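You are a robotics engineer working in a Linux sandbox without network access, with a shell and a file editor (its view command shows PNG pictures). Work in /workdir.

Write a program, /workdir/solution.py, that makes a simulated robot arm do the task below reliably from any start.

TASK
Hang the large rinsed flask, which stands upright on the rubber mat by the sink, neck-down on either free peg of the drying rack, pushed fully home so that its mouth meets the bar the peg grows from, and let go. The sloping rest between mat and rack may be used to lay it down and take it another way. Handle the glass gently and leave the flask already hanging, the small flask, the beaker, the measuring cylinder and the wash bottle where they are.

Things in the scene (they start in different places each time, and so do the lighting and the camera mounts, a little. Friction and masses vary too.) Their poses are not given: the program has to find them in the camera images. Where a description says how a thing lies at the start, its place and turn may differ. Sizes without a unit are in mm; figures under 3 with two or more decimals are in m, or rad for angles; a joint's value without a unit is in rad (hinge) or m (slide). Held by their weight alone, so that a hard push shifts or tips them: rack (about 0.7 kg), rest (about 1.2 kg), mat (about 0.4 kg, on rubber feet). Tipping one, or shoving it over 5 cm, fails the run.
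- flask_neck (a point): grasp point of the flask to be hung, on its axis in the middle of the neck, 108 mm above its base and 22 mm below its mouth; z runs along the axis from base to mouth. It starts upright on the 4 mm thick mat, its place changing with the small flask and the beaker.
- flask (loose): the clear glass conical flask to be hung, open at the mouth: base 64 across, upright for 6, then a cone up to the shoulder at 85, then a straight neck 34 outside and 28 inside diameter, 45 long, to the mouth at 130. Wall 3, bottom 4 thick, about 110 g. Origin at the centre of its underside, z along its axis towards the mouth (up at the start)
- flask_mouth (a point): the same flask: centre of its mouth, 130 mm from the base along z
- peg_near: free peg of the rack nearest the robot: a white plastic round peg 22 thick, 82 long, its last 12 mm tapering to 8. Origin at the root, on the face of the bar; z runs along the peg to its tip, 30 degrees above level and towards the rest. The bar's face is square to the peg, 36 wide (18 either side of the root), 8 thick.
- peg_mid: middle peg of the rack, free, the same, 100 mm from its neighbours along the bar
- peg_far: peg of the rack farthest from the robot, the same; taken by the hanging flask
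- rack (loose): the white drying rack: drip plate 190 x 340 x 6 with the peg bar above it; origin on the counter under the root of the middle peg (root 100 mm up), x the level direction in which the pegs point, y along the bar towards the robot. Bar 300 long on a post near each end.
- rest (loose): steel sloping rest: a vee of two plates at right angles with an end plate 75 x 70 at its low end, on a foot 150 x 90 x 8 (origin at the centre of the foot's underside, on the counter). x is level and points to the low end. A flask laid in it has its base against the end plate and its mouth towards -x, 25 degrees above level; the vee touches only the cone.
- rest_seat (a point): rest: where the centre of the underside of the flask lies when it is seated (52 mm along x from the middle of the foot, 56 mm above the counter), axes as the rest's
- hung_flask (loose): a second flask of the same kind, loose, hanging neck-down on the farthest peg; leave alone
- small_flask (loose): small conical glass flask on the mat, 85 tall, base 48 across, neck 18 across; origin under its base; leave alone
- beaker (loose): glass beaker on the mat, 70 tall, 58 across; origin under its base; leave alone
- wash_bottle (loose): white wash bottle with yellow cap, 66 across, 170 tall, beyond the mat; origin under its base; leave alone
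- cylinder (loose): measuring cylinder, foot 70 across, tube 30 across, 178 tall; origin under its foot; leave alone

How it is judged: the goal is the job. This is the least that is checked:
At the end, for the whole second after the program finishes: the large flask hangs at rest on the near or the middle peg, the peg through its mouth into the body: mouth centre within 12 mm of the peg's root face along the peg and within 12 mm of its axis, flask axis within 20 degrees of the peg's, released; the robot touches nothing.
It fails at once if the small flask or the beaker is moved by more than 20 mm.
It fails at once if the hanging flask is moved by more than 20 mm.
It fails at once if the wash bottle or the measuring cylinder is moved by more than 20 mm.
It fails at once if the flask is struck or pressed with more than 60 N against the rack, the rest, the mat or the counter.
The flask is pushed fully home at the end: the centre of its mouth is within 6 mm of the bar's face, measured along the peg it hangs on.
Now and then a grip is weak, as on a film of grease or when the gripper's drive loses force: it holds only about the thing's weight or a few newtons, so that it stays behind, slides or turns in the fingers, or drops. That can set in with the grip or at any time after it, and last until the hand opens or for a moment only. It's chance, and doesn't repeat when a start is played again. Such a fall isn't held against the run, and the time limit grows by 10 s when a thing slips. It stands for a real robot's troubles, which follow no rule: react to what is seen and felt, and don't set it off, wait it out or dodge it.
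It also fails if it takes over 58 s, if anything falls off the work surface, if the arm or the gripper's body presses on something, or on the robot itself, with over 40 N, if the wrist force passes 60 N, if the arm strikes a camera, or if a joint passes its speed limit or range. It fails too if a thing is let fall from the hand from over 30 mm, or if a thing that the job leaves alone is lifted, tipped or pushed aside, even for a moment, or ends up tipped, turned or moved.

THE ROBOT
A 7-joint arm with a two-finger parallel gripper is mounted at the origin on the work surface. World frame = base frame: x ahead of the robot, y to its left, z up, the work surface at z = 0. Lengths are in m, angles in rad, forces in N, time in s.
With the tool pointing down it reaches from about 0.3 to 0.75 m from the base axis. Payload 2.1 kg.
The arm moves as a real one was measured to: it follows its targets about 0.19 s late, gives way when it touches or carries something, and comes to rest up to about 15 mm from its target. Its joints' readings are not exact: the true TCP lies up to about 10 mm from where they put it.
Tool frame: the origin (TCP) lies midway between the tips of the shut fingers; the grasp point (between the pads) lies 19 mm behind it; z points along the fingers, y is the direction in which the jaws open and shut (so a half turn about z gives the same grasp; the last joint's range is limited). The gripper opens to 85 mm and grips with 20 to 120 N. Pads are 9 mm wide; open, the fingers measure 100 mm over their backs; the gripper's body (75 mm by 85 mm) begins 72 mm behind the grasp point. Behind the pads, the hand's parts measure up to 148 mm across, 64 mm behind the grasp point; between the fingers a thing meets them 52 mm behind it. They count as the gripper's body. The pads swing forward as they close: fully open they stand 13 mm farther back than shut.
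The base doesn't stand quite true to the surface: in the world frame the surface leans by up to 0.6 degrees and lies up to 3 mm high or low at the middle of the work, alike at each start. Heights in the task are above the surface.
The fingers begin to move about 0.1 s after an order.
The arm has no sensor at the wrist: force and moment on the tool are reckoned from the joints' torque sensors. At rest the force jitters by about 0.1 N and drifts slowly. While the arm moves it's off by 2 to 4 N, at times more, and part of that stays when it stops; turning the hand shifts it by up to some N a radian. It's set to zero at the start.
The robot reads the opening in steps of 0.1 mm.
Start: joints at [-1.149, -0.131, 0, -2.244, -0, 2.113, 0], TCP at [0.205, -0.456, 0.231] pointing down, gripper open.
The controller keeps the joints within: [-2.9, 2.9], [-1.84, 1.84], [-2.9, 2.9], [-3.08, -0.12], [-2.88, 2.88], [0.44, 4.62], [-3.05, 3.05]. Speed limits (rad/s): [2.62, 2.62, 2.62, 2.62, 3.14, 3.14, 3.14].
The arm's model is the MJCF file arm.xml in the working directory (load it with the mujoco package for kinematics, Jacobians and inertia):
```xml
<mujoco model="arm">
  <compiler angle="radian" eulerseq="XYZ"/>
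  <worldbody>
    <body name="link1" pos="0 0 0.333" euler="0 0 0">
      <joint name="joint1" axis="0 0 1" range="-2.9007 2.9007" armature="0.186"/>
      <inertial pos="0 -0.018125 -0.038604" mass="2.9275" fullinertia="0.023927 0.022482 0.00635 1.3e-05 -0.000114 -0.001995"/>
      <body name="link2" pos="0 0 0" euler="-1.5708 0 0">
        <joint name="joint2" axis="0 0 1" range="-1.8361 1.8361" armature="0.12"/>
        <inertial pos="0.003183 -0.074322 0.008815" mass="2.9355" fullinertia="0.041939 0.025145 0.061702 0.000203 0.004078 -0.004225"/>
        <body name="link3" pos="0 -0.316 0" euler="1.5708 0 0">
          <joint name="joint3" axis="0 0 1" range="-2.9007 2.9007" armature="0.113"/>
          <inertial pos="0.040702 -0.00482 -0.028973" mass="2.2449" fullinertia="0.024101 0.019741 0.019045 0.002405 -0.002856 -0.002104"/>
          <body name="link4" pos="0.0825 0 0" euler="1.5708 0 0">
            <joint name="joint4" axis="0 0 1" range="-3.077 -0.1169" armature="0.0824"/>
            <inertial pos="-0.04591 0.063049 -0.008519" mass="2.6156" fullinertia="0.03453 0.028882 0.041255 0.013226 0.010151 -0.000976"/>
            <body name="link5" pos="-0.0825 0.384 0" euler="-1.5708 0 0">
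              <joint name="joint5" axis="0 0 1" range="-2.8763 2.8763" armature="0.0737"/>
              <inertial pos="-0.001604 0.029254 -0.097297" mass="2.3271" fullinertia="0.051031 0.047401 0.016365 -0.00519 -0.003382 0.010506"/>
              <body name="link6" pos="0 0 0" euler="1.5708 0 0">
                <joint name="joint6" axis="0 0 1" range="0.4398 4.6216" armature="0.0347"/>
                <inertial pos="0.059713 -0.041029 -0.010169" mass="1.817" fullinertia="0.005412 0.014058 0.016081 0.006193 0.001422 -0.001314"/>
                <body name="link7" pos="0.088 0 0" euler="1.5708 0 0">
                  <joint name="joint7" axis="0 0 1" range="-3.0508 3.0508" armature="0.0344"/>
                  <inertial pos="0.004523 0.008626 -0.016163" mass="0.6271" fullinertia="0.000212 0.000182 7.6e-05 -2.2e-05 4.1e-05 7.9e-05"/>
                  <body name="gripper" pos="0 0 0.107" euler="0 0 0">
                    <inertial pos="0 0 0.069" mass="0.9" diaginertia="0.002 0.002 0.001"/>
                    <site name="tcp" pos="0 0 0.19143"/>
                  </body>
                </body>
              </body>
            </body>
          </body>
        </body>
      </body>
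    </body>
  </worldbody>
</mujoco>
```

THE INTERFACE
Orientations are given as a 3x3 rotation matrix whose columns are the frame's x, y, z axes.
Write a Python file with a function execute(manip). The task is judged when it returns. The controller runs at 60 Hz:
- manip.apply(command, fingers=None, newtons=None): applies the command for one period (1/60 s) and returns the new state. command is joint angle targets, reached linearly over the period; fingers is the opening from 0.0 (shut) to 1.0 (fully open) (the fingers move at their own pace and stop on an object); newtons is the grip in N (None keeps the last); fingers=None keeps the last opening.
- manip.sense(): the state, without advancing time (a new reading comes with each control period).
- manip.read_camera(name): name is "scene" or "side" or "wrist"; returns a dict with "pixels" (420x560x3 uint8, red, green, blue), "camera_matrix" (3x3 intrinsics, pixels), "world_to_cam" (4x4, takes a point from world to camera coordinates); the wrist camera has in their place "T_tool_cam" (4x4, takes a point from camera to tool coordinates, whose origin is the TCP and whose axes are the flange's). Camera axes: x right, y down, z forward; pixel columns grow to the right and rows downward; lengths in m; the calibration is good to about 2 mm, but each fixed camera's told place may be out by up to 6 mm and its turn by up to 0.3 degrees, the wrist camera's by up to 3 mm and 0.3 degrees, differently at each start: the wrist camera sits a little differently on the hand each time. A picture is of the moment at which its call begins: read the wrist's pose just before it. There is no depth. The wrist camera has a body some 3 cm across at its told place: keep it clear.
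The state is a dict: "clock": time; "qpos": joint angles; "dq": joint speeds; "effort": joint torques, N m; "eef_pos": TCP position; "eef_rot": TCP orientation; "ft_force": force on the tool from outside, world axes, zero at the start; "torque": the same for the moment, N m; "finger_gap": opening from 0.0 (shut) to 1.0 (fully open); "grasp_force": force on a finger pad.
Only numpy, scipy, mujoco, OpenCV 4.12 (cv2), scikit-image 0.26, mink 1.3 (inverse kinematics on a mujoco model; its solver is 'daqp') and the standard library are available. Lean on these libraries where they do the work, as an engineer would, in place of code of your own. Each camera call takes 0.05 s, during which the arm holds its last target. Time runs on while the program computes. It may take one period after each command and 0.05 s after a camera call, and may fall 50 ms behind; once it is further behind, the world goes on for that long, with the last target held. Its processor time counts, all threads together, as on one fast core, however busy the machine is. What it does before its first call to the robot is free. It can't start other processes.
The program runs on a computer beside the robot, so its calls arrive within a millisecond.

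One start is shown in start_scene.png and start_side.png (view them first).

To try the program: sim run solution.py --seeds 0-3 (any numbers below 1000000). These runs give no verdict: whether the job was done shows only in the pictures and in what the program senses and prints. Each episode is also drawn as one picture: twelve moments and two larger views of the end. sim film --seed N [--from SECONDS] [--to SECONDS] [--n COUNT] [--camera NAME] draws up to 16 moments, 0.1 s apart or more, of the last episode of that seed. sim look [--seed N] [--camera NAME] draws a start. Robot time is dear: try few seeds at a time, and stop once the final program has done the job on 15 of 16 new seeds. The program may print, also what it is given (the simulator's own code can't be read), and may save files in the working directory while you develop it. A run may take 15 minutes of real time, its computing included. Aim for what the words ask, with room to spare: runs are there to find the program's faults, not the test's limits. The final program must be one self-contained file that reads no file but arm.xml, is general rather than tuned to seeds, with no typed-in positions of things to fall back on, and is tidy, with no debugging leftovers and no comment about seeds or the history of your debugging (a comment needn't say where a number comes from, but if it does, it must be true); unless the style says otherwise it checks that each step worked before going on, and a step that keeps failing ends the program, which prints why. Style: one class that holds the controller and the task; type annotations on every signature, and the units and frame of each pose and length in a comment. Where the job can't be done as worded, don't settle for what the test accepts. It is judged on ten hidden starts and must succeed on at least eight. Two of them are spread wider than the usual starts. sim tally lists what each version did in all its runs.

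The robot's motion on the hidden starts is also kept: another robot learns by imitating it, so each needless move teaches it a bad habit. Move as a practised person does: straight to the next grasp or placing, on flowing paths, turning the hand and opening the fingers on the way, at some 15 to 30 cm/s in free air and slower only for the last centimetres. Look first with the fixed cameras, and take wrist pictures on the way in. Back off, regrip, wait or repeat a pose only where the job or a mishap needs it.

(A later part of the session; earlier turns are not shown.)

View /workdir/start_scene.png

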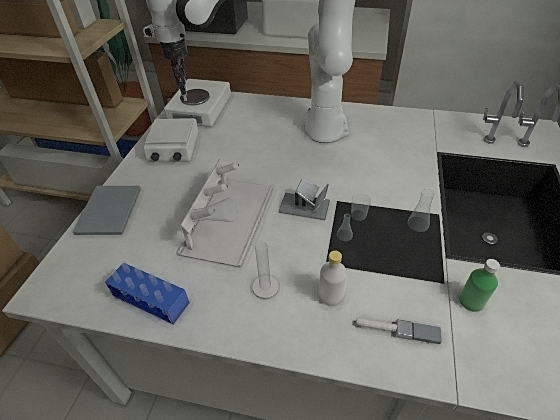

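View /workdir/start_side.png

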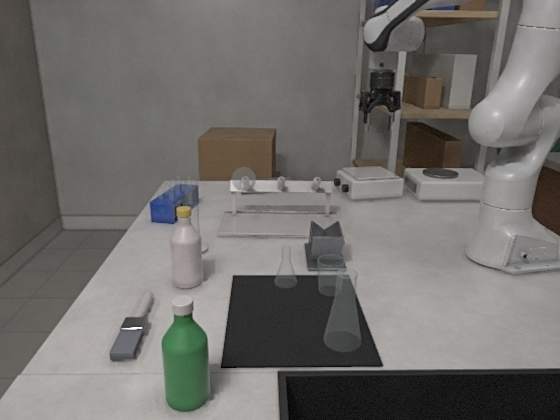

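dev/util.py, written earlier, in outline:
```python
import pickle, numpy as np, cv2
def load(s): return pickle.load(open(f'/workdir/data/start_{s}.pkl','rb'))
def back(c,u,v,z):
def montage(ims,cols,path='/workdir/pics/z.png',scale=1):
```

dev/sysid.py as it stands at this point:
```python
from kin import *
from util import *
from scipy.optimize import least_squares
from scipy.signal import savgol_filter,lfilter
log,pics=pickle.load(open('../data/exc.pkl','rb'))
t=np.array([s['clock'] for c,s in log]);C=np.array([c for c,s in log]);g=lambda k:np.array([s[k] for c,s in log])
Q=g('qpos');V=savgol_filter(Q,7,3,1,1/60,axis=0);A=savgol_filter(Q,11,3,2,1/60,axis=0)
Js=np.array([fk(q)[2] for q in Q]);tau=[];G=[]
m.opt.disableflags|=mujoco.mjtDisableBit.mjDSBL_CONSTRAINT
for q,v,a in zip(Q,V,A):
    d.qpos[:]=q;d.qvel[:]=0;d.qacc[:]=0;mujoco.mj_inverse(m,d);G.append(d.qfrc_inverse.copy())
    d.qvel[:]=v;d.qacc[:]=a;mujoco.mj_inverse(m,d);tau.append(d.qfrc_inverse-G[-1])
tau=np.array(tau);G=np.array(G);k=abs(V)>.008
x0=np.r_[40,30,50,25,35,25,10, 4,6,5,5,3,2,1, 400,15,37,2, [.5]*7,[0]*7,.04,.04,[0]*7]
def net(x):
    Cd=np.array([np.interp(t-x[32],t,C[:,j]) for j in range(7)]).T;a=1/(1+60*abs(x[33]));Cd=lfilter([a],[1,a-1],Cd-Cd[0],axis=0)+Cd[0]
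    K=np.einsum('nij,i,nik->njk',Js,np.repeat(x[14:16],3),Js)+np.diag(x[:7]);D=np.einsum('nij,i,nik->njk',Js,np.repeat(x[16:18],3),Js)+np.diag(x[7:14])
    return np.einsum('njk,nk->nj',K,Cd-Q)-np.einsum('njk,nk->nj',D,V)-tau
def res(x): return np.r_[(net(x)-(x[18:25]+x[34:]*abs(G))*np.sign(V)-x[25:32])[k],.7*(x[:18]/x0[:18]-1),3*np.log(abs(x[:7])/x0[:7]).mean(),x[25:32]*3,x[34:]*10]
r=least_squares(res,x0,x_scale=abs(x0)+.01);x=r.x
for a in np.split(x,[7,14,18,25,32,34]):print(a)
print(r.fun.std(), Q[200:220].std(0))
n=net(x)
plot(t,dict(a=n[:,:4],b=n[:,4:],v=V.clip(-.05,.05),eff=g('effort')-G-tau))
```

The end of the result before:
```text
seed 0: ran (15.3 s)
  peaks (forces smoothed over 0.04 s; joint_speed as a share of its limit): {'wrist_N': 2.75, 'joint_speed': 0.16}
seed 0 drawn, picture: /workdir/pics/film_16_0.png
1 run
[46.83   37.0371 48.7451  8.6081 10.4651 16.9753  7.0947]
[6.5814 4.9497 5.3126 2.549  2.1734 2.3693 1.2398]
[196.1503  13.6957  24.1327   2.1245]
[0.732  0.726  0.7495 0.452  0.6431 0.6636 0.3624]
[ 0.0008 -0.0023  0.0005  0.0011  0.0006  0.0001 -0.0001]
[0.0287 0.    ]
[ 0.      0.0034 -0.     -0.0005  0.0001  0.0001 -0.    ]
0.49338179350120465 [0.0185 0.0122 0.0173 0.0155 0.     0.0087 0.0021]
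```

```bash
cd /workdir/dev; sed '/^x0=/,$d' sysid.py > sysid2.py; cat >> sysid2.py <<'E'
Kt=np.einsum('nij,nik->njk',Js[:,:3],Js[:,:3]);Kr=np.einsum('nij,nik->njk',Js[:,3:],Js[:,3:]);I=np.eye(7)
mv=lambda K,v:np.einsum('njk,nk->nj',K,v)[...,None];dg=lambda v:v[:,:,None]*I
k=abs(V)>.03;best=None
for dl in (-.02,0,.01,.02,.03,.05,.07,.09):
 for tf in (0,.02,.05,.08):
    Cd=np.array([np.interp(t-dl,t,C[:,j]) for j in range(7)]).T;a=1/(1+60*tf);Cd=lfilter([a],[1,a-1],Cd-Cd[0],axis=0)+Cd[0];E=Cd-Q
    X=np.concatenate([dg(E),-dg(V),mv(Kt,E),mv(Kr,E),-mv(Kt,V),-mv(Kr,V),-dg(np.sign(V)),-dg(V*0+1),-tau[...,None]],2)
    c=np.r_[40,np.linalg.lstsq(X[k][:,1:],-40*X[k][:,0])[0]]
    w=np.zeros(X.shape[2]);w[18:25]=1;H=X[k].T@X[k];c=np.linalg.solve(H,w);c/=c@w/4;s=(X[k]@c).std()
    if best is None or s<best[0]:best=(s,dl,tf,c/c[-1],X)
    print(dl,tf,round(s,3),end=' | ')
s,dl,tf,c,X=best;print('\n',s,dl,tf)
for a in np.split(c,[7,14,18,25,32]):print(a)
c2=c.copy();c2[18:32]=0;n=X@c2
plot(t,{str(j):np.c_[n[:,j],V[:,j]*3] for j in range(7)},H=170)
E
python sysid2.py
```

View /workdir/pics/p.png

```text
-0.02 0 0.218 | -0.02 0.02 0.206 | -0.02 0.05 0.186 | -0.02 0.08 0.17 | 0 0 0.204 | 0 0.02 0.188 | 0 0.05 0.163 | 0 0.08 0.147 | 0.01 0 0.196 | 0.01 0.02 0.177 | 0.01 0.05 0.15 | 0.01 0.08 0.138 | 0.02 0 0.186 | 0.02 0.02 0.164 | 0.02 0.05 0.137 | 0.02 0.08 0.131 | 0.03 0 0.174 | 0.03 0.02 0.15 | 0.03 0.05 0.127 | 0.03 0.08 0.129 | 0.05 0 0.146 | 0.05 0.02 0.124 | 0.05 0.05 0.122 | 0.05 0.08 0.137 | 0.07 0 0.122 | 0.07 0.02 0.119 | 0.07 0.05 0.137 | 0.07 0.08 0.154 | 0.09 0 0.121 | 0.09 0.02 0.136 | 0.09 0.05 0.157 | 0.09 0.08 0.171 | 
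 0.11904655180567862 0.07 0.02
[124.566   79.9302 143.5195  66.4463 450.918   69.6861  91.7279]
[11.9815 11.4707 11.7996 10.3341 36.0096  3.6654  6.482 ]
[379.7181  44.9345  10.9874   5.8319]
[2.3537 1.9658 2.2016 2.12   9.6804 2.605  2.78  ]
[ 0.2152 -1.4039 -0.0025  0.5947  2.0754  0.1635 -0.1952]
[1.]
```

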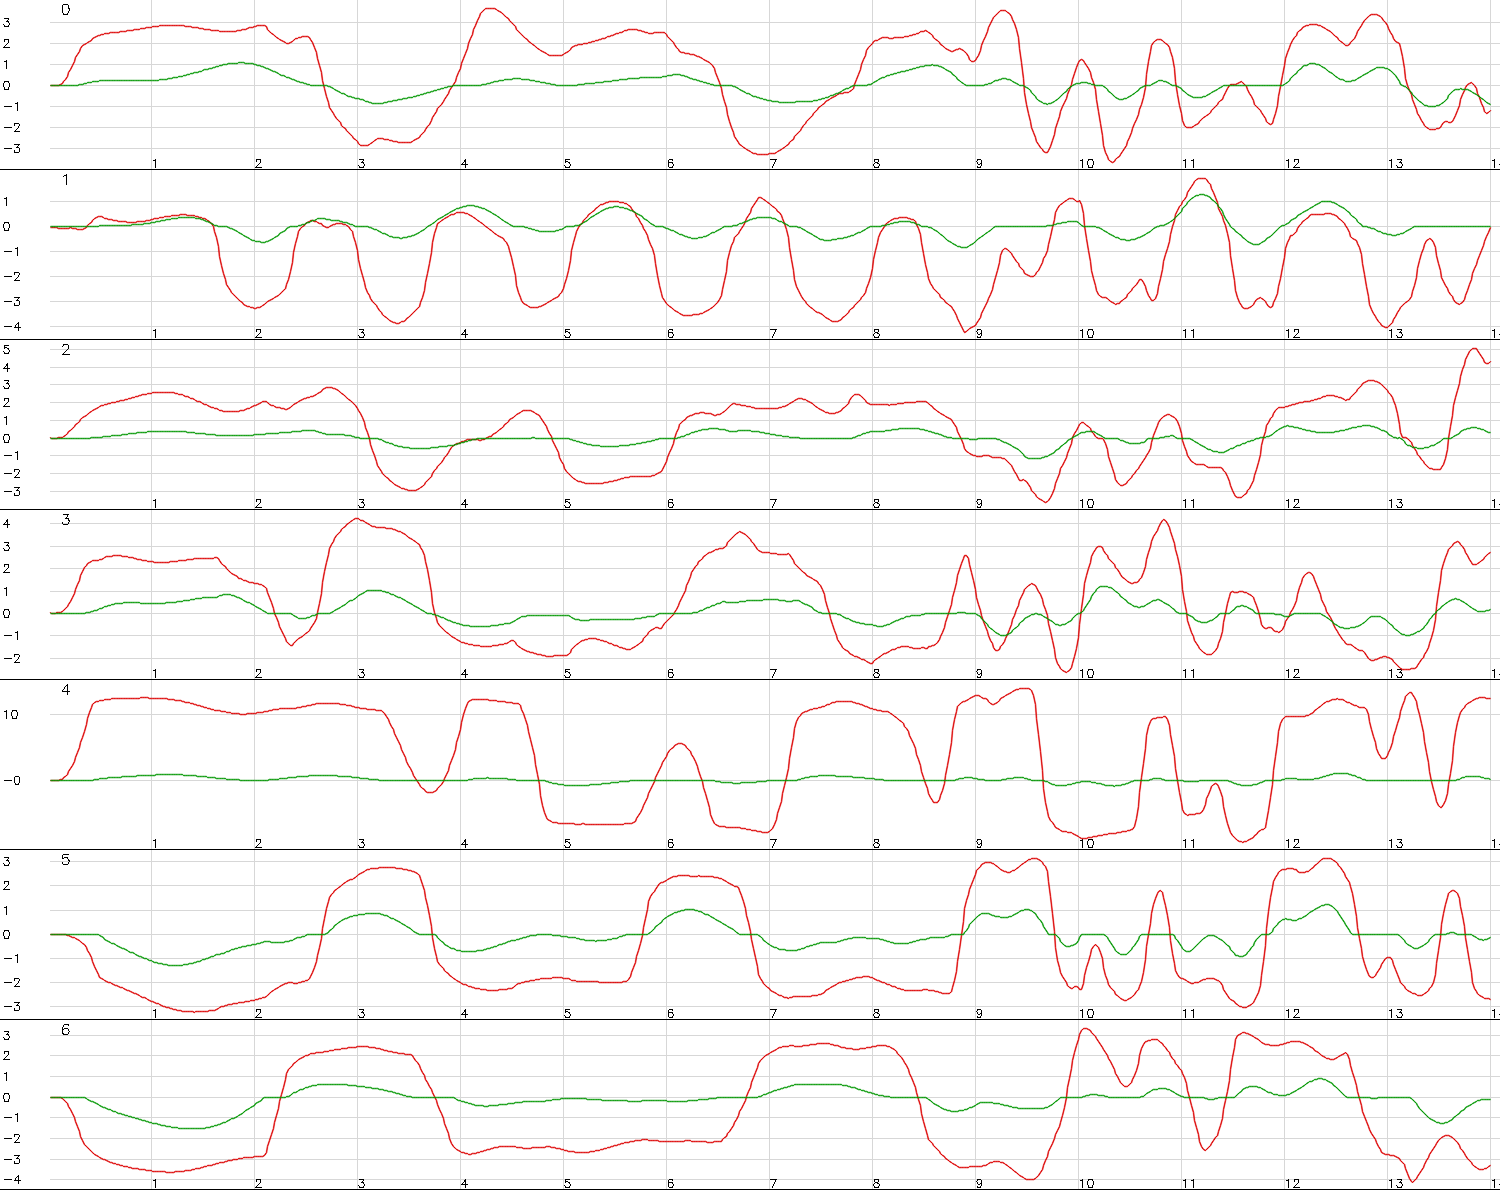

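```bash
cd /workdir/dev; sed '/^k=abs(V)>.03/,$d' sysid2.py > sysid3.py; cat >> sysid3.py <<'E'
k=abs(V)>.03;out=[];Kq=np.array([40,30,50,25,35,25,10.])
for dl in (-.02,-.01,0,.01,.02,.03,.05,.07):
 for tf in (0,.02,.05):
    Cd=np.array([np.interp(t-dl,t,C[:,j]) for j in range(7)]).T;a=1/(1+60*tf);Cd=lfilter([a],[1,a-1],Cd-Cd[0],axis=0)+Cd[0];E=Cd-Q
    X=np.concatenate([dg(E),-dg(V),mv(Kt,E),mv(Kr,E),-mv(Kt,V),-mv(Kr,V),-dg(np.sign(V)),-dg(V*0+1),-dg(A),-tau[...,None]],2)
    for kx in (200,400,750):
        c=np.zeros(X.shape[2]);fix=np.r_[0:7,14,15];c[fix]=np.r_[Kq,kx,15];fr=np.setdiff1d(range(len(c)),fix)
        c[fr]=np.linalg.lstsq(X[k][:,fr],-X[k]@c)[0];out.append(((X[k]@c).std(),dl,tf,kx,c,X))
out.sort(key=lambda o:o[0])
for o in out[:8]:print(o[:4])
for kx in (200,750,400):
  s,dl,tf,kx,c,X=[o for o in out if o[3]==kx][0];print(s,dl,tf,kx)
  for a in np.split(c,[7,14,18,25,32,39]):print(a)
c2=c.copy();c2[18:32]=0;n=X@c2
plot(t,{str(j):np.c_[n[:,j],V[:,j]*3] for j in range(7)},H=130,W=1100)
E
python sysid3.py
```

View /workdir/pics/p.png

```text
(np.float64(0.19916579178498078), 0.05, 0.05, 200)
(np.float64(0.20331188566250166), 0.07, 0.02, 200)
(np.float64(0.20566325901443355), 0.03, 0.05, 200)
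(np.float64(0.20672721235546812), 0.07, 0, 200)
(np.float64(0.20740331363523531), 0.05, 0.02, 200)
(np.float64(0.21262224555526377), 0.07, 0.05, 200)
(np.float64(0.22093908846066676), 0.02, 0.05, 200)
(np.float64(0.23908593471295597), 0.05, 0, 200)
0.19916579178498078 0.05 0.05 200
[40. 30. 50. 25. 35. 25. 10.]
[3.7346 4.7253 4.5768 4.4501 2.7452 1.8324 0.8852]
[200.      15.      11.0316   1.5001]
[0.6064 0.5394 0.4666 0.588  1.0555 0.7511 0.3967]
[ 0.1827 -0.6277  0.1007  0.2838  0.3079 -0.0082 -0.0321]
[ 0.1556  0.1474  0.0813  0.1268 -0.0487 -0.0454 -0.0092]
[0.3834]
0.6620595314175063 0.05 0.05 750
[40. 30. 50. 25. 35. 25. 10.]
[ 1.0192  5.4642  1.344   4.4482  1.9712 -1.2669  1.7994]
[750.      15.      63.0968   0.8528]
[0.9467 0.9041 0.7768 1.3347 1.5885 1.7621 0.3509]
[ 0.8042 -1.6878  0.5313  1.0406  0.5955  0.0364 -0.036 ]
[-0.0028 -0.2664 -0.0831  0.1519 -0.1923 -0.1892 -0.1057]
[1.1826]
0.3474341028831989 0.05 0.05 400
[40. 30. 50. 25. 35. 25. 10.]
[2.7472 4.994  3.4012 4.4494 2.4638 0.7054 1.2176]
[400.      15.      29.9644   1.2647]
[0.7302 0.672  0.5794 0.8595 1.2494 1.1187 0.3801]
[ 0.4087 -1.0132  0.2573  0.559   0.4125  0.008  -0.0335]
[ 0.098  -0.003   0.0215  0.1359 -0.1009 -0.0977 -0.0443]
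[0.674]
```

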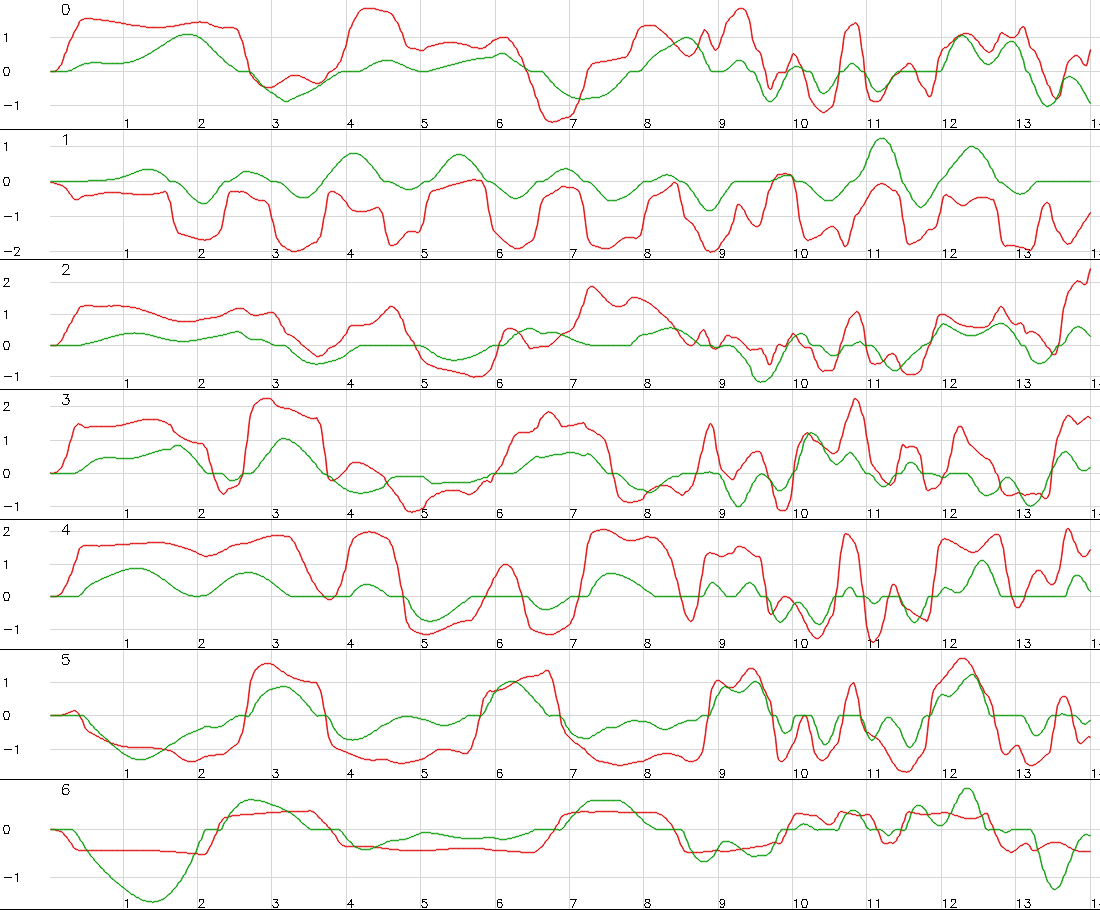

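```bash
cd /workdir/dev; sed -i 's/^Js=np.array/m.site_pos[0]=0;Js=np.array/' sysid3.py; python sysid3.py; sed 's/exc.pkl/fly.pkl/' sysid3.py > /tmp/s.py; PYTHONPATH=. python /tmp/s.py | tail -8
```

```text
(np.float64(0.06311043248834924), 0.03, 0.05, 400)
(np.float64(0.06349934931576182), 0.05, 0.02, 400)
(np.float64(0.07258575341499666), 0.07, 0, 400)
(np.float64(0.09206103666186713), 0.03, 0.05, 200)
(np.float64(0.09212317316242882), 0.05, 0.02, 200)
(np.float64(0.09247703471643083), 0.02, 0.05, 400)
(np.float64(0.09517959023311844), 0.07, 0, 200)
(np.float64(0.10136862897409674), 0.02, 0.05, 200)
0.09206103666186713 0.03 0.05 200
[40. 30. 50. 25. 35. 25. 10.]
[5.7665 6.7554 6.6313 5.1922 3.0799 2.6239 0.9775]
[200.      15.      10.3971   1.9018]
[0.5583 0.6736 0.5141 0.6019 0.8533 0.4581 0.3995]
[ 0.0199 -0.69   -0.0144  0.2986  0.2175 -0.0079 -0.0309]
[0.1406 0.17   0.1012 0.0661 0.0491 0.0478 0.0414]
[0.5488]
0.16901263491914842 0.03 0.05 750
[40. 30. 50. 25. 35. 25. 10.]
[3.9929 8.1624 4.957  6.5101 3.1954 1.2704 1.5404]
[750.      15.      66.9778   1.5001]
[0.8633 1.429  0.7733 1.2169 0.887  0.816  0.3718]
[ 0.1806 -1.8802  0.0812  1.0783  0.2729  0.0952 -0.0336]
[-0.1801 -0.3036 -0.0971 -0.1794 -0.095  -0.0976 -0.0418]
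[1.7208]
0.06311043248834924 0.03 0.05 400
[40. 30. 50. 25. 35. 25. 10.]
[5.1215 7.2671 6.0225 5.6714 3.1219 2.1317 1.1822]
[400.      15.      30.9719   1.7558]
[0.6692 0.9483 0.6083 0.8256 0.8655 0.5883 0.3894]
[ 0.0784 -1.1228  0.0204  0.5821  0.2376  0.0296 -0.0319]
[ 0.024  -0.0022  0.0291 -0.0232 -0.0033 -0.0051  0.0112]
[0.975]
Traceback (most recent call last):
  File "/tmp/s.py", line 2, in <module>
    from util import *
  File "/workdir/dev/util.py", line 1, in <module>
    import pickle, numpy as np, cv2
ModuleNotFoundError: No module named 'cv2'
```

```bash
cd /workdir/dev; cat > part1.py <<'E'
"""Hang the large flask neck-down on a free peg of the drying rack.

The neck is taken with a slanted hand, so that half a roll of the wrist turns the
flask from upright to the slope of the peg: no regrip on the rest is needed.
Things are found by matching their known outlines to the edges in the pictures.

Units are m, rad, s and N, and px in pictures. A pose is a 4x4 matrix that takes
points from a thing's own frame to the world frame, unless another frame is named.
"""
from __future__ import annotations

from itertools import product
from types import SimpleNamespace
from typing import Any, Callable, Sequence

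import cv2
import mujoco
import numpy as np
from scipy.interpolate import CubicSpline
from scipy.ndimage import gaussian_filter1d
from scipy.spatial.transform import Rotation

cv2.setNumThreads(1)

Array = np.ndarray
Shape = tuple[Array, Array]  # samples of sharp edges and of round sides, see edge() and turned()
View = SimpleNamespace       # a picture's gradients with its camera, see make_view()

X, Y, Z = np.eye(3)


# ---------------------------------------------------------------- geometry

def unit(v: Array) -> Array:
    """Vectors along the last axis, scaled to length 1."""
    return v / (np.linalg.norm(v, axis=-1, keepdims=True) + 1e-12)


def pose_of(place: Sequence[float], turn: Sequence[float] = (0, 0, 0)) -> Array:
    """Pose from a position (m) and a rotation vector (rad), both in the parent frame."""
    pose = np.eye(4)
    pose[:3, :3] = cv2.Rodrigues(np.array(turn, float))[0]
    pose[:3, 3] = place
    return pose


def frame(place: Array, z: Array, towards: Array) -> Array:
    """Pose at `place` (m, parent frame) with the given z axis and x as near `towards` as can be."""
    y = unit(np.cross(z, towards))
    return np.vstack([np.column_stack([np.cross(y, z), y, z, place]), [0, 0, 0, 1]])


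def moved(pose: Array, shift: Array) -> Array:
    """The pose shifted by a vector (m) of its parent frame."""
    pose = pose.copy()
    pose[:3, 3] += shift
    return pose


def placed(pose: Array, points: Array) -> Array:
    """Points (m) taken from the pose's own frame to its parent frame."""
    return points @ pose[:3, :3].T + pose[:3, 3]


def angle_between(a: Array, b: Array) -> float:
    """Angle (rad) between two unit vectors of one frame."""
    return float(np.arccos(np.clip(a @ b, -1, 1)))


# ------------------------------------------------- shapes (m, each in its own frame)

def edge(start: Sequence[float], end: Sequence[float], face_a: Array, face_b: Array, count: int) -> Shape:
    """A straight edge (m, own frame). A sample is a point, a tangent and two face normals."""
    start, end = np.array(start), np.array(end)
    shares = (np.arange(count) + 0.5) / count
    samples = [[start + s * (end - start), unit(end - start), face_a, face_b] for s in shares]
    return np.array(samples), np.zeros((0, 3, 3))


def turned(profile: Sequence[tuple[float, float]], rings: Sequence[tuple[float, float]], step: float) -> Shape:
    """A body of revolution about its z axis, sampled every `step` (m).

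    Profile corners and visible rings are (height, radius) in m. A sample of the side
    is a point on the axis, the axis, and (radius, its slope, which flank).
    """
    sides, edges = [], []
    for (z0, r0), (z1, r1) in zip(profile, profile[1:]):
        count = max(1, round(np.hypot(z1 - z0, r1 - r0) / step))
        for s, flank in product((np.arange(count) + 0.5) / count, (-1, 1)):
            sides.append([(z0 + s * (z1 - z0)) * Z, Z, (r0 + s * (r1 - r0), (r1 - r0) / (z1 - z0), flank)])
    for height, radius in rings:
        for angle in np.linspace(0, 2 * np.pi, max(6, round(2 * np.pi * radius / step)), endpoint=False):
            out = np.cos(angle) * X + np.sin(angle) * Y
            edges.append([height * Z + radius * out, np.cross(Z, out), Z, -Z])
    return np.reshape(edges, (-1, 4, 3)), np.reshape(sides, (-1, 3, 3))


def joined(parts: Sequence[Shape], pose: Array = np.eye(4)) -> Shape:
    """The parts as one shape, taken by `pose` into the parent frame."""
    edges, sides = (np.concatenate(samples) for samples in zip(*parts))
    edges[:, 0], edges[:, 1:] = placed(pose, edges[:, 0]), edges[:, 1:] @ pose[:3, :3].T
    sides[:, 0], sides[:, 1] = placed(pose, sides[:, 0]), sides[:, 1] @ pose[:3, :3].T
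    return edges, sides


def panel(pose: Array, length: float, width: float, step: float) -> Shape:
    """The rim of a face `length` (x) by `width` (y) in m, centred on `pose` (parent frame), facing z."""
    x, y = length / 2 * X, width / 2 * Y
    return joined([edge(s * a - b, s * a + b, Z, s * unit(a), max(3, round(2 * np.linalg.norm(b) / step)))
                   for s, (a, b) in product((-1, 1), ((x, y), (y, x)))], pose)


MAT_TOP = 0.004       # m above the counter
FLASK_LENGTH = 0.130  # m from base to mouth
NECK_RADIUS = 0.017   # m
BASE_RADIUS = 0.032   # m
PEG_LENGTH = 0.082    # m
FLASK_PROFILE = [(0, BASE_RADIUS), (0.006, BASE_RADIUS), (0.085, NECK_RADIUS), (FLASK_LENGTH, NECK_RADIUS)]
# Poses of the near, middle and far peg in the rack's frame: z along the peg, x down the bar's face.
PEGS = [pose_of((0, y, 0.100), np.radians(60) * Y) for y in (0.1, 0.0, -0.1)]
PEG_PROFILE = [(0, 0.011), (0.070, 0.011), (PEG_LENGTH, 0.004)]

FLASK = turned(FLASK_PROFILE, [(0.002, BASE_RADIUS), (FLASK_LENGTH, NECK_RADIUS)], 0.007)
SMALL_FLASK = turned([(0.004, 0.024), (0.055, 0.009), (0.085, 0.009)], [(0.002, 0.024), (0.085, 0.009)], 0.007)
BEAKER = turned([(0, 0.029), (0.070, 0.029)], [(0.002, 0.029), (0.070, 0.029)], 0.009)
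BOTTLE = turned([(0, 0.033), (0.105, 0.033), (0.140, 0.013), (0.170, 0.015)], [(0.170, 0.015)], 0.010)
CYLINDER = turned([(0.008, 0.015), (0.178, 0.015)], [(0.004, 0.035)], 0.010)
REST = joined([panel(pose_of(0.006 * Z), 0.150, 0.090, 0.014)])
RACK = joined([panel(pose_of((0.060, 0, 0.006)), 0.190, 0.340, 0.025), panel(PEGS[1], 0.036, 0.300, 0.020),
               *(joined([turned(PEG_PROFILE, [], 0.014)], peg) for peg in PEGS)])


# ---------------------------------------------------------------- vision

CELL = 0.004  # m, pitch of the grid on which the counter is searched
GRID_X = np.arange(0.10, 0.90, CELL)   # m, world: the counter ahead of the robot
GRID_Y = np.arange(-0.60, 0.60, CELL)  # m, world
BINS = 8  # edge directions told apart in a search


def make_view(picture: dict[str, Array], camera: Array) -> View:
    """Brightness gradients of a picture taken from the pose `camera` (m, world)."""
    grey = cv2.GaussianBlur(cv2.cvtColor(picture["pixels"].astype(np.float32), cv2.COLOR_RGB2GRAY), (0, 0), 0.8)
    gradient = cv2.merge([cv2.Sobel(grey, cv2.CV_32F, *order, scale=1 / 8) for order in ((1, 0), (0, 1))])
    return View(grey=grey, gradient=gradient, eye=camera[:3, 3], maps=None,
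                projection=picture["camera_matrix"] @ np.linalg.inv(camera)[:3])


def project(view: View, points: Array) -> Array:
    """Pixel positions (px) of points (m, world)."""
    rays = points @ view.projection[:, :3].T + view.projection[:, 3]
    return rays[..., :2] / np.maximum(rays[..., 2:], 1e-3)


def sample(image: Array, pixels: Array) -> Array:
    """An image's values at a 2-D array of positions (px); zero outside it."""
    return cv2.remap(image, pixels.astype(np.float32), None, cv2.INTER_LINEAR)


def outline(shape: Shape, pose: Array, view: View) -> tuple[Array, Array]:
    """Points (m, world) of the outline of a shape at `pose` (m, world), and its normals in the picture."""
    edges, sides = shape
    eye = (view.eye - pose[:3, 3]) @ pose[:3, :3]
    edges = edges[(np.einsum("nkj,nj->nk", edges[:, 2:], eye - edges[:, 0]) > 0).any(1)]
    centre, axis = sides[:, 0], sides[:, 1]
    radius, slope, flank = sides[:, 2].T[..., None]
    along = ((eye - centre) * axis).sum(1, keepdims=True)
    across = eye - centre - along * axis
    cosine = (radius + slope * along) / np.linalg.norm(across, axis=1, keepdims=True)
    out = unit(cosine * across + flank * np.sqrt(np.maximum(1 - cosine ** 2, 0)) * np.cross(axis, across))
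    grazed = abs(cosine[:, 0]) < 1
    points = np.vstack([edges[:, 0], (centre + radius * out)[grazed]])
    ahead = points + 1e-3 * np.vstack([edges[:, 1], (axis + slope * out)[grazed]])
    points = placed(pose, points)
    return points, unit(project(view, placed(pose, ahead)) - project(view, points))[:, ::-1] * [1, -1]


def edge_strength(gradient: Array, normal: Array) -> Array:
    """How clearly (0 to 1) the gradients show an edge with the given normal."""
    gx, gy, nx, ny = gradient[..., 0], gradient[..., 1], normal[..., 0], normal[..., 1]
    clean = np.maximum(abs(gx * nx + gy * ny) - abs(gx * ny - gy * nx), 0)
    return clean / (clean + 1.5)


def from_above(image: Array, view: View, height: float, border: int = 0) -> Array:
    """An image resampled on the search grid at `height` (m, world), with `border` more cells all round."""
    grid = np.array([[0, CELL, GRID_X[0] - border * CELL], [CELL, 0, GRID_Y[0] - border * CELL],
                     [0, 0, height], [0, 0, 1]])
    return cv2.warpPerspective(image, view.projection @ grid, (len(GRID_Y) + 2 * border, len(GRID_X) + 2 * border),
                               flags=cv2.INTER_NEAREST | cv2.WARP_INVERSE_MAP)


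def search(shape: Shape, stances: Sequence[Array], views: Sequence[View], where: Array, count: int) -> list[Array]:
    """The likeliest poses (m, world): each stance, a pose at the origin, is slid over the cells of `where`."""
    for view in views:
        if view.maps is None:
            normals = np.float32([(np.cos(a), np.sin(a)) for a in np.arange(BINS) * np.pi / BINS])
            view.maps = [cv2.GaussianBlur(np.uint8(200 * edge_strength(view.gradient, n)), (3, 3), 0) for n in normals]
    rows, columns = np.nonzero(where)
    middle = np.array([GRID_X[rows].mean(), GRID_Y[columns].mean(), 0])
    top, left = rows.min(), columns.min()
    where = where[top:rows.max() + 1, left:columns.max() + 1]
    outlines = [[outline(shape, moved(stance, middle), view) for view in views] for stance in stances]
    border = int(max(abs(points - middle)[:, :2].max() for seen in outlines for points, _ in seen) / CELL) + 1
    layers: dict[tuple[int, int, int], Array] = {}
    scores = np.zeros((len(stances), *where.shape), np.float32)
    for score, seen in zip(scores, outlines):
        total = np.zeros(where.shape, np.uint16)
        for k, (points, normals) in enumerate(seen):
            cells = np.rint((points - middle) / [CELL, CELL, CELL / 2]).astype(int) + [border + top, border + left, 0]
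            bins = np.rint(np.arctan2(normals[:, 1], normals[:, 0]) * BINS / np.pi).astype(int) % BINS
            for (i, j, level), b in zip(cells.tolist(), bins.tolist()):
                if (k, level, b) not in layers:
                    layers[k, level, b] = from_above(views[k].maps[b], views[k], level * CELL / 2, border)
                total += layers[k, level, b][i:i + where.shape[0], j:j + where.shape[1]]
        score[:] = total * where / np.float32(sum(len(points) for points, _ in seen))
    best, poses = scores.max(0), []
    for _ in range(count):
        i, j = np.unravel_index(best.argmax(), best.shape)
        poses.append(moved(stances[scores[:, i, j].argmax()], np.array([GRID_X[top + i], GRID_Y[left + j], 0])))
        cv2.circle(best, (int(j), int(i)), 3, 0, -1)
    return poses


def match(shape: Shape, pose: Array, views: Sequence[View]) -> float:
    """Mean edge strength (0 to 1) along the visible outline of a shape at `pose` (m, world)."""
    strengths = []
    for view in views:
        points, normals = outline(shape, pose, view)
        gradient = sample(view.gradient, project(view, points)[None])[0]
        strengths.extend(edge_strength(gradient, normals)[gradient.any(1)])
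    return float(np.sum(strengths) / max(len(strengths), 20))


def refine(shape: Shape, guess: Array, views: Sequence[View], freedom: Array, reaches: Sequence[float]) -> Array:
    """The pose (m, world) near `guess` whose outline lies best on the pictures' edges.

    Each row of `freedom` is a way the pose may be off, one standard deviation long: a
    shift (m) and a turn (rad) in the shape's own frame. Edges are sought within each
    of the `reaches` (px) in turn.
    """
    pose, amounts = guess, np.zeros(len(freedom))
    for reach in reaches:
        offsets = np.linspace(-reach, reach, 4 * round(reach) + 1)
        hessian, pull = np.eye(len(freedom)), -amounts
        shifts, turns = freedom[:, :3] @ pose[:3, :3].T, freedom[:, 3:] @ pose[:3, :3].T
        for view in views:
            points, normals = outline(shape, pose, view)
            pixels = project(view, points)
            gradient = sample(view.gradient, pixels[:, None] + offsets[:, None] * normals[:, None])
            contrast = abs((gradient * normals[:, None]).sum(2))
            before, here, after = contrast[:, :-2], contrast[:, 1:-1], contrast[:, 2:]
            peaks = (here > before) & (here >= after) & (before * after > 0)
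            merit = (edge_strength(gradient, normals[:, None]) * (1 - (offsets / reach) ** 2))[:, 1:-1] * peaks
            at = np.arange(len(points)), merit.argmax(1)
            vertex = (after[at] - before[at]) / np.maximum(4 * here[at] - 2 * before[at] - 2 * after[at], 1e-6)
            miss = offsets[at[1] + 1] + np.clip(vertex, -0.5, 0.5) * (offsets[1] - offsets[0])
            weight = merit[at] ** 2 / (1 + (3 * miss / reach) ** 2)
            motion = shifts[:, None] + np.cross(turns[:, None], points - pose[:3, 3])
            slopes = ((project(view, points + 0.01 * motion) - pixels) * normals).sum(2) / 0.01
            hessian += (slopes * weight) @ slopes.T
            pull = pull + slopes @ (weight * miss)
        step = np.linalg.solve(hessian, pull)
        amounts = amounts + step
        pose = pose @ pose_of(*np.split(step @ freedom, 2))
    return pose


def locate(shape: Shape, stances: Sequence[Array], views: Sequence[View], where: Array) -> tuple[Array, float]:
    """The best pose (m, world) of a thing on the counter within the cells of `where`, and its match."""
    found = []
    for guess in search(shape, stances, views, where, 3):
        level = np.kron(np.eye(2), guess[:3, :3])
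        pose = refine(shape, guess, views, np.diag([0.01, 0.01, 0.002, 0, 0, 0.05]) @ level, (3, 2, 2))
        found.append((pose, match(shape, pose, views)))
    return max(found, key=lambda item: item[1])


def cells_near(place: Array, radius: float) -> Array:
    """The cells of the search grid within `radius` (m) of a place (m, world)."""
    return np.hypot(GRID_X[:, None] - place[0], GRID_Y - place[1]) < radius


def mat_cells(views: Sequence[View]) -> Array:
    """The cells of the mat: of the patches dark in all views, the one with most cells within reach."""
    levels = [from_above(view.grey, view, MAT_TOP) for view in views]
    dark = np.all([(level > 0) & (level < 0.6 * np.median(level[level > 0])) for level in levels], axis=0)
    dark = cv2.morphologyEx(np.uint8(dark & cells_near(np.zeros(3), 0.8)), cv2.MORPH_OPEN, np.ones((5, 5), np.uint8))
    patches = cv2.findContours(dark, cv2.RETR_EXTERNAL, cv2.CHAIN_APPROX_SIMPLE)[0]
    if not patches:
        raise RuntimeError("the mat is not to be seen")
    return cv2.fillConvexPoly(np.zeros_like(dark), cv2.convexHull(max(patches, key=cv2.contourArea)), 1) > 0
E
cat >> util.py <<'E'
def draw(S,pic,view,items,scale=3,crop=None):
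    im=cv2.resize(pic['pixels'],None,fx=scale,fy=scale,interpolation=cv2.INTER_CUBIC)
    for n,(sh,p) in enumerate(items):
        for u in S.project(view,S.outline(sh,p,view)[0]):
            if abs(u).max()<2000: cv2.circle(im,tuple(np.rint((u+.5)*scale-.5).astype(int).tolist()),1,[(255,0,0),(0,200,0),(0,80,255)][n%3],-1)
    return im if crop is None else im[int(crop[0]*scale):int(crop[1]*scale),int(crop[2]*scale):int(crop[3]*scale)]
E
cat > t1.py <<'E'
from util import *
import part1 as S,time
from part1 import *
ims=[]
for s in range(14):
    d=load(s);t0=time.process_time()
    V=[make_view(d[n],np.linalg.inv(d[n]['world_to_cam'])) for n in ('scene','side')]
    mat=mat_cells(V);it=[];o=''
    free=mat.copy();off=~mat&cells_near(np.zeros(3),.85)&~cells_near(np.zeros(3),.28)
    for n,sh in dict(fl=FLASK,bk=BEAKER,sm=SMALL_FLASK).items():
        p,m=locate(sh,[pose_of(MAT_TOP*Z)],V,free);free&=~cells_near(p[:3,3],.05);it.append((sh,p));o+=f' {n} {np.rint(p[:3,3]*1000).astype(int)} {m:.2f}'
    t1=time.process_time()
    yaws=lambda a,st:[pose_of((0,0,0),np.radians(y)*Z) for y in np.arange(90-a,90+a+1,st)]
    for n,sh,st in (('rack',RACK,yaws(39,3)),('rest',REST,yaws(50,5)),('bot',BOTTLE,[np.eye(4)]),('cyl',CYLINDER,[np.eye(4)])):
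        p,m=locate(sh,st,V,off);off&=~cells_near(p[:3,3],.06 if n!='rack' else .17);it.append((sh,p));o+=f' {n} {np.rint(p[:3,3]*1000).astype(int)} {np.degrees(np.arctan2(p[1,0],p[0,0])):.0f} {m:.2f}'
    print(s,o,'%.2f %.2f'%(t1-t0,time.process_time()-t1))
    if s in (0,5,8): ims+=[draw(S,d['scene'],V[0],it,3,(130,330,140,460)),draw(S,d['side'],V[1],it,3,(150,350,120,440))]
montage(ims,2)
E
OMP_NUM_THREADS=1 python t1.py
```

View /workdir/pics/z.png

```text
0  fl [519 456   5] 0.31 bk [439 448   3] 0.27 sm [372 452   4] 0.26 rack [ 488 -385   -1] 82 0.55 rest [535 -35   0] 70 0.56 bot [786 104  -1] -0 0.49 cyl [520 300   0] 0 0.52 0.11 0.32
1  fl [472 166   4] 0.65 bk [456 267   4] 0.53 sm [545 332   5] 0.81 rack [ 531 -320    0] 93 0.54 rest [424 -25  -1] 78 0.72 bot [769  88   0] 0 0.57 cyl [782 -47   0] 0 0.55 0.11 0.29
2  fl [486 160   5] 0.59 bk [508 300   4] 0.54 sm [605 197   3] 0.55 rack [ 464 -376   -1] 87 0.57 rest [423 -95  -1] 65 0.62 bot [787  92   0] 0 0.51 cyl [739 -33   1] -0 0.59 0.11 0.27
3  fl [523 157   5] 0.68 bk [431 227   5] 0.52 sm [527 298   6] 0.79 rack [ 475 -277    0] 81 0.63 rest [443   2  -1] 104 0.67 bot [757 122   0] 0 0.59 cyl [755 -12   0] -0 0.56 0.11 0.28
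4  fl [523 448   4] 0.30 bk [174 452   4] 0.25 sm [412 446   5] 0.24 rack [ 445 -276   -2] 84 0.51 rest [505 -10   0] 89 0.68 bot [707  98   1] 0 0.59 cyl [792 -19   0] -0 0.53 0.11 0.28
5  fl [488 339   4] 0.75 bk [515 161   5] 0.63 sm [484 245   6] 0.69 rack [ 452 -321   -1] 93 0.50 rest [500  17  -1] 87 0.70 bot [745 119   1] -0 0.72 cyl [784 -57   1] 0 0.58 0.11 0.29
6  fl [499 294   4] 0.70 bk [564 143   5] 0.56 sm [453 171   4] 0.56 rack [ 468 -404    0] 84 0.57 rest [514 -57  -1] 74 0.59 bot [738 139   0] -0 0.74 cyl [797 -15   0] 0 0.61 0.11 0.29
7  fl [523 450   4] 0.25 bk [524 533   4] 0.32 sm [452 545   5] 0.24 rack [ 502 -271    2] 85 0.53 rest [481   5   2] 100 0.66 bot [675 508  -2] -0 0.66 cyl [748  -9   0] 0 0.47 0.11 0.28
8  fl [432 264   4] 0.55 bk [548 148   4] 0.53 sm [518 323   5] 0.60 rack [ 556 -304    0] 96 0.46 rest [455 -41  -1] 75 0.55 bot [709  96   1] 0 0.62 cyl [768 -69   0] -0 0.50 0.10 0.26
9  fl [445 251   6] 0.52 bk [541 164   4] 0.32 sm [619 405   4] 0.35 rack [ 399 -362    0] 94 0.43 rest [524 -39  -2] 74 0.72 bot [777 112   1] -0 0.56 cyl [747 -37   0] 0 0.58 0.10 0.27
10  fl [528 457   5] 0.23 bk [528 523   3] 0.28 sm [412 451   4] 0.24 rack [ 441 -374   -2] 85 0.60 rest [595 346  -3] 90 0.59 bot [763 105   0] -0 0.58 cyl [739 -36   1] -0 0.59 0.10 0.27
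11  fl [526 443   3] 0.25 bk [528 524   3] 0.29 sm [172 443   3] 0.24 rack [ 524 -383    0] 96 0.53 rest [428 -65   2] 69 0.71 bot [723  69   1] 0 0.56 cyl [755 -93   0] 0 0.51 0.10 0.27
12  fl [493 444   4] 0.24 bk [527 532   4] 0.34 sm [463 548   4] 0.31 rack [ 496 -391    0] 93 0.61 rest [599 339  -3] 90 0.60 bot [782 104   1] 0 0.72 cyl [732 -23   1] -0 0.52 0.10 0.28
13  fl [430 365   6] 0.72 bk [473 201   4] 0.46 sm [550 167   6] 0.66 rack [ 456 -278    2] 85 0.56 rest [516  -3  -1] 86 0.76 bot [761  90   1] 0 0.59 cyl [805 -63   0] -0 0.59 0.10 0.26
```

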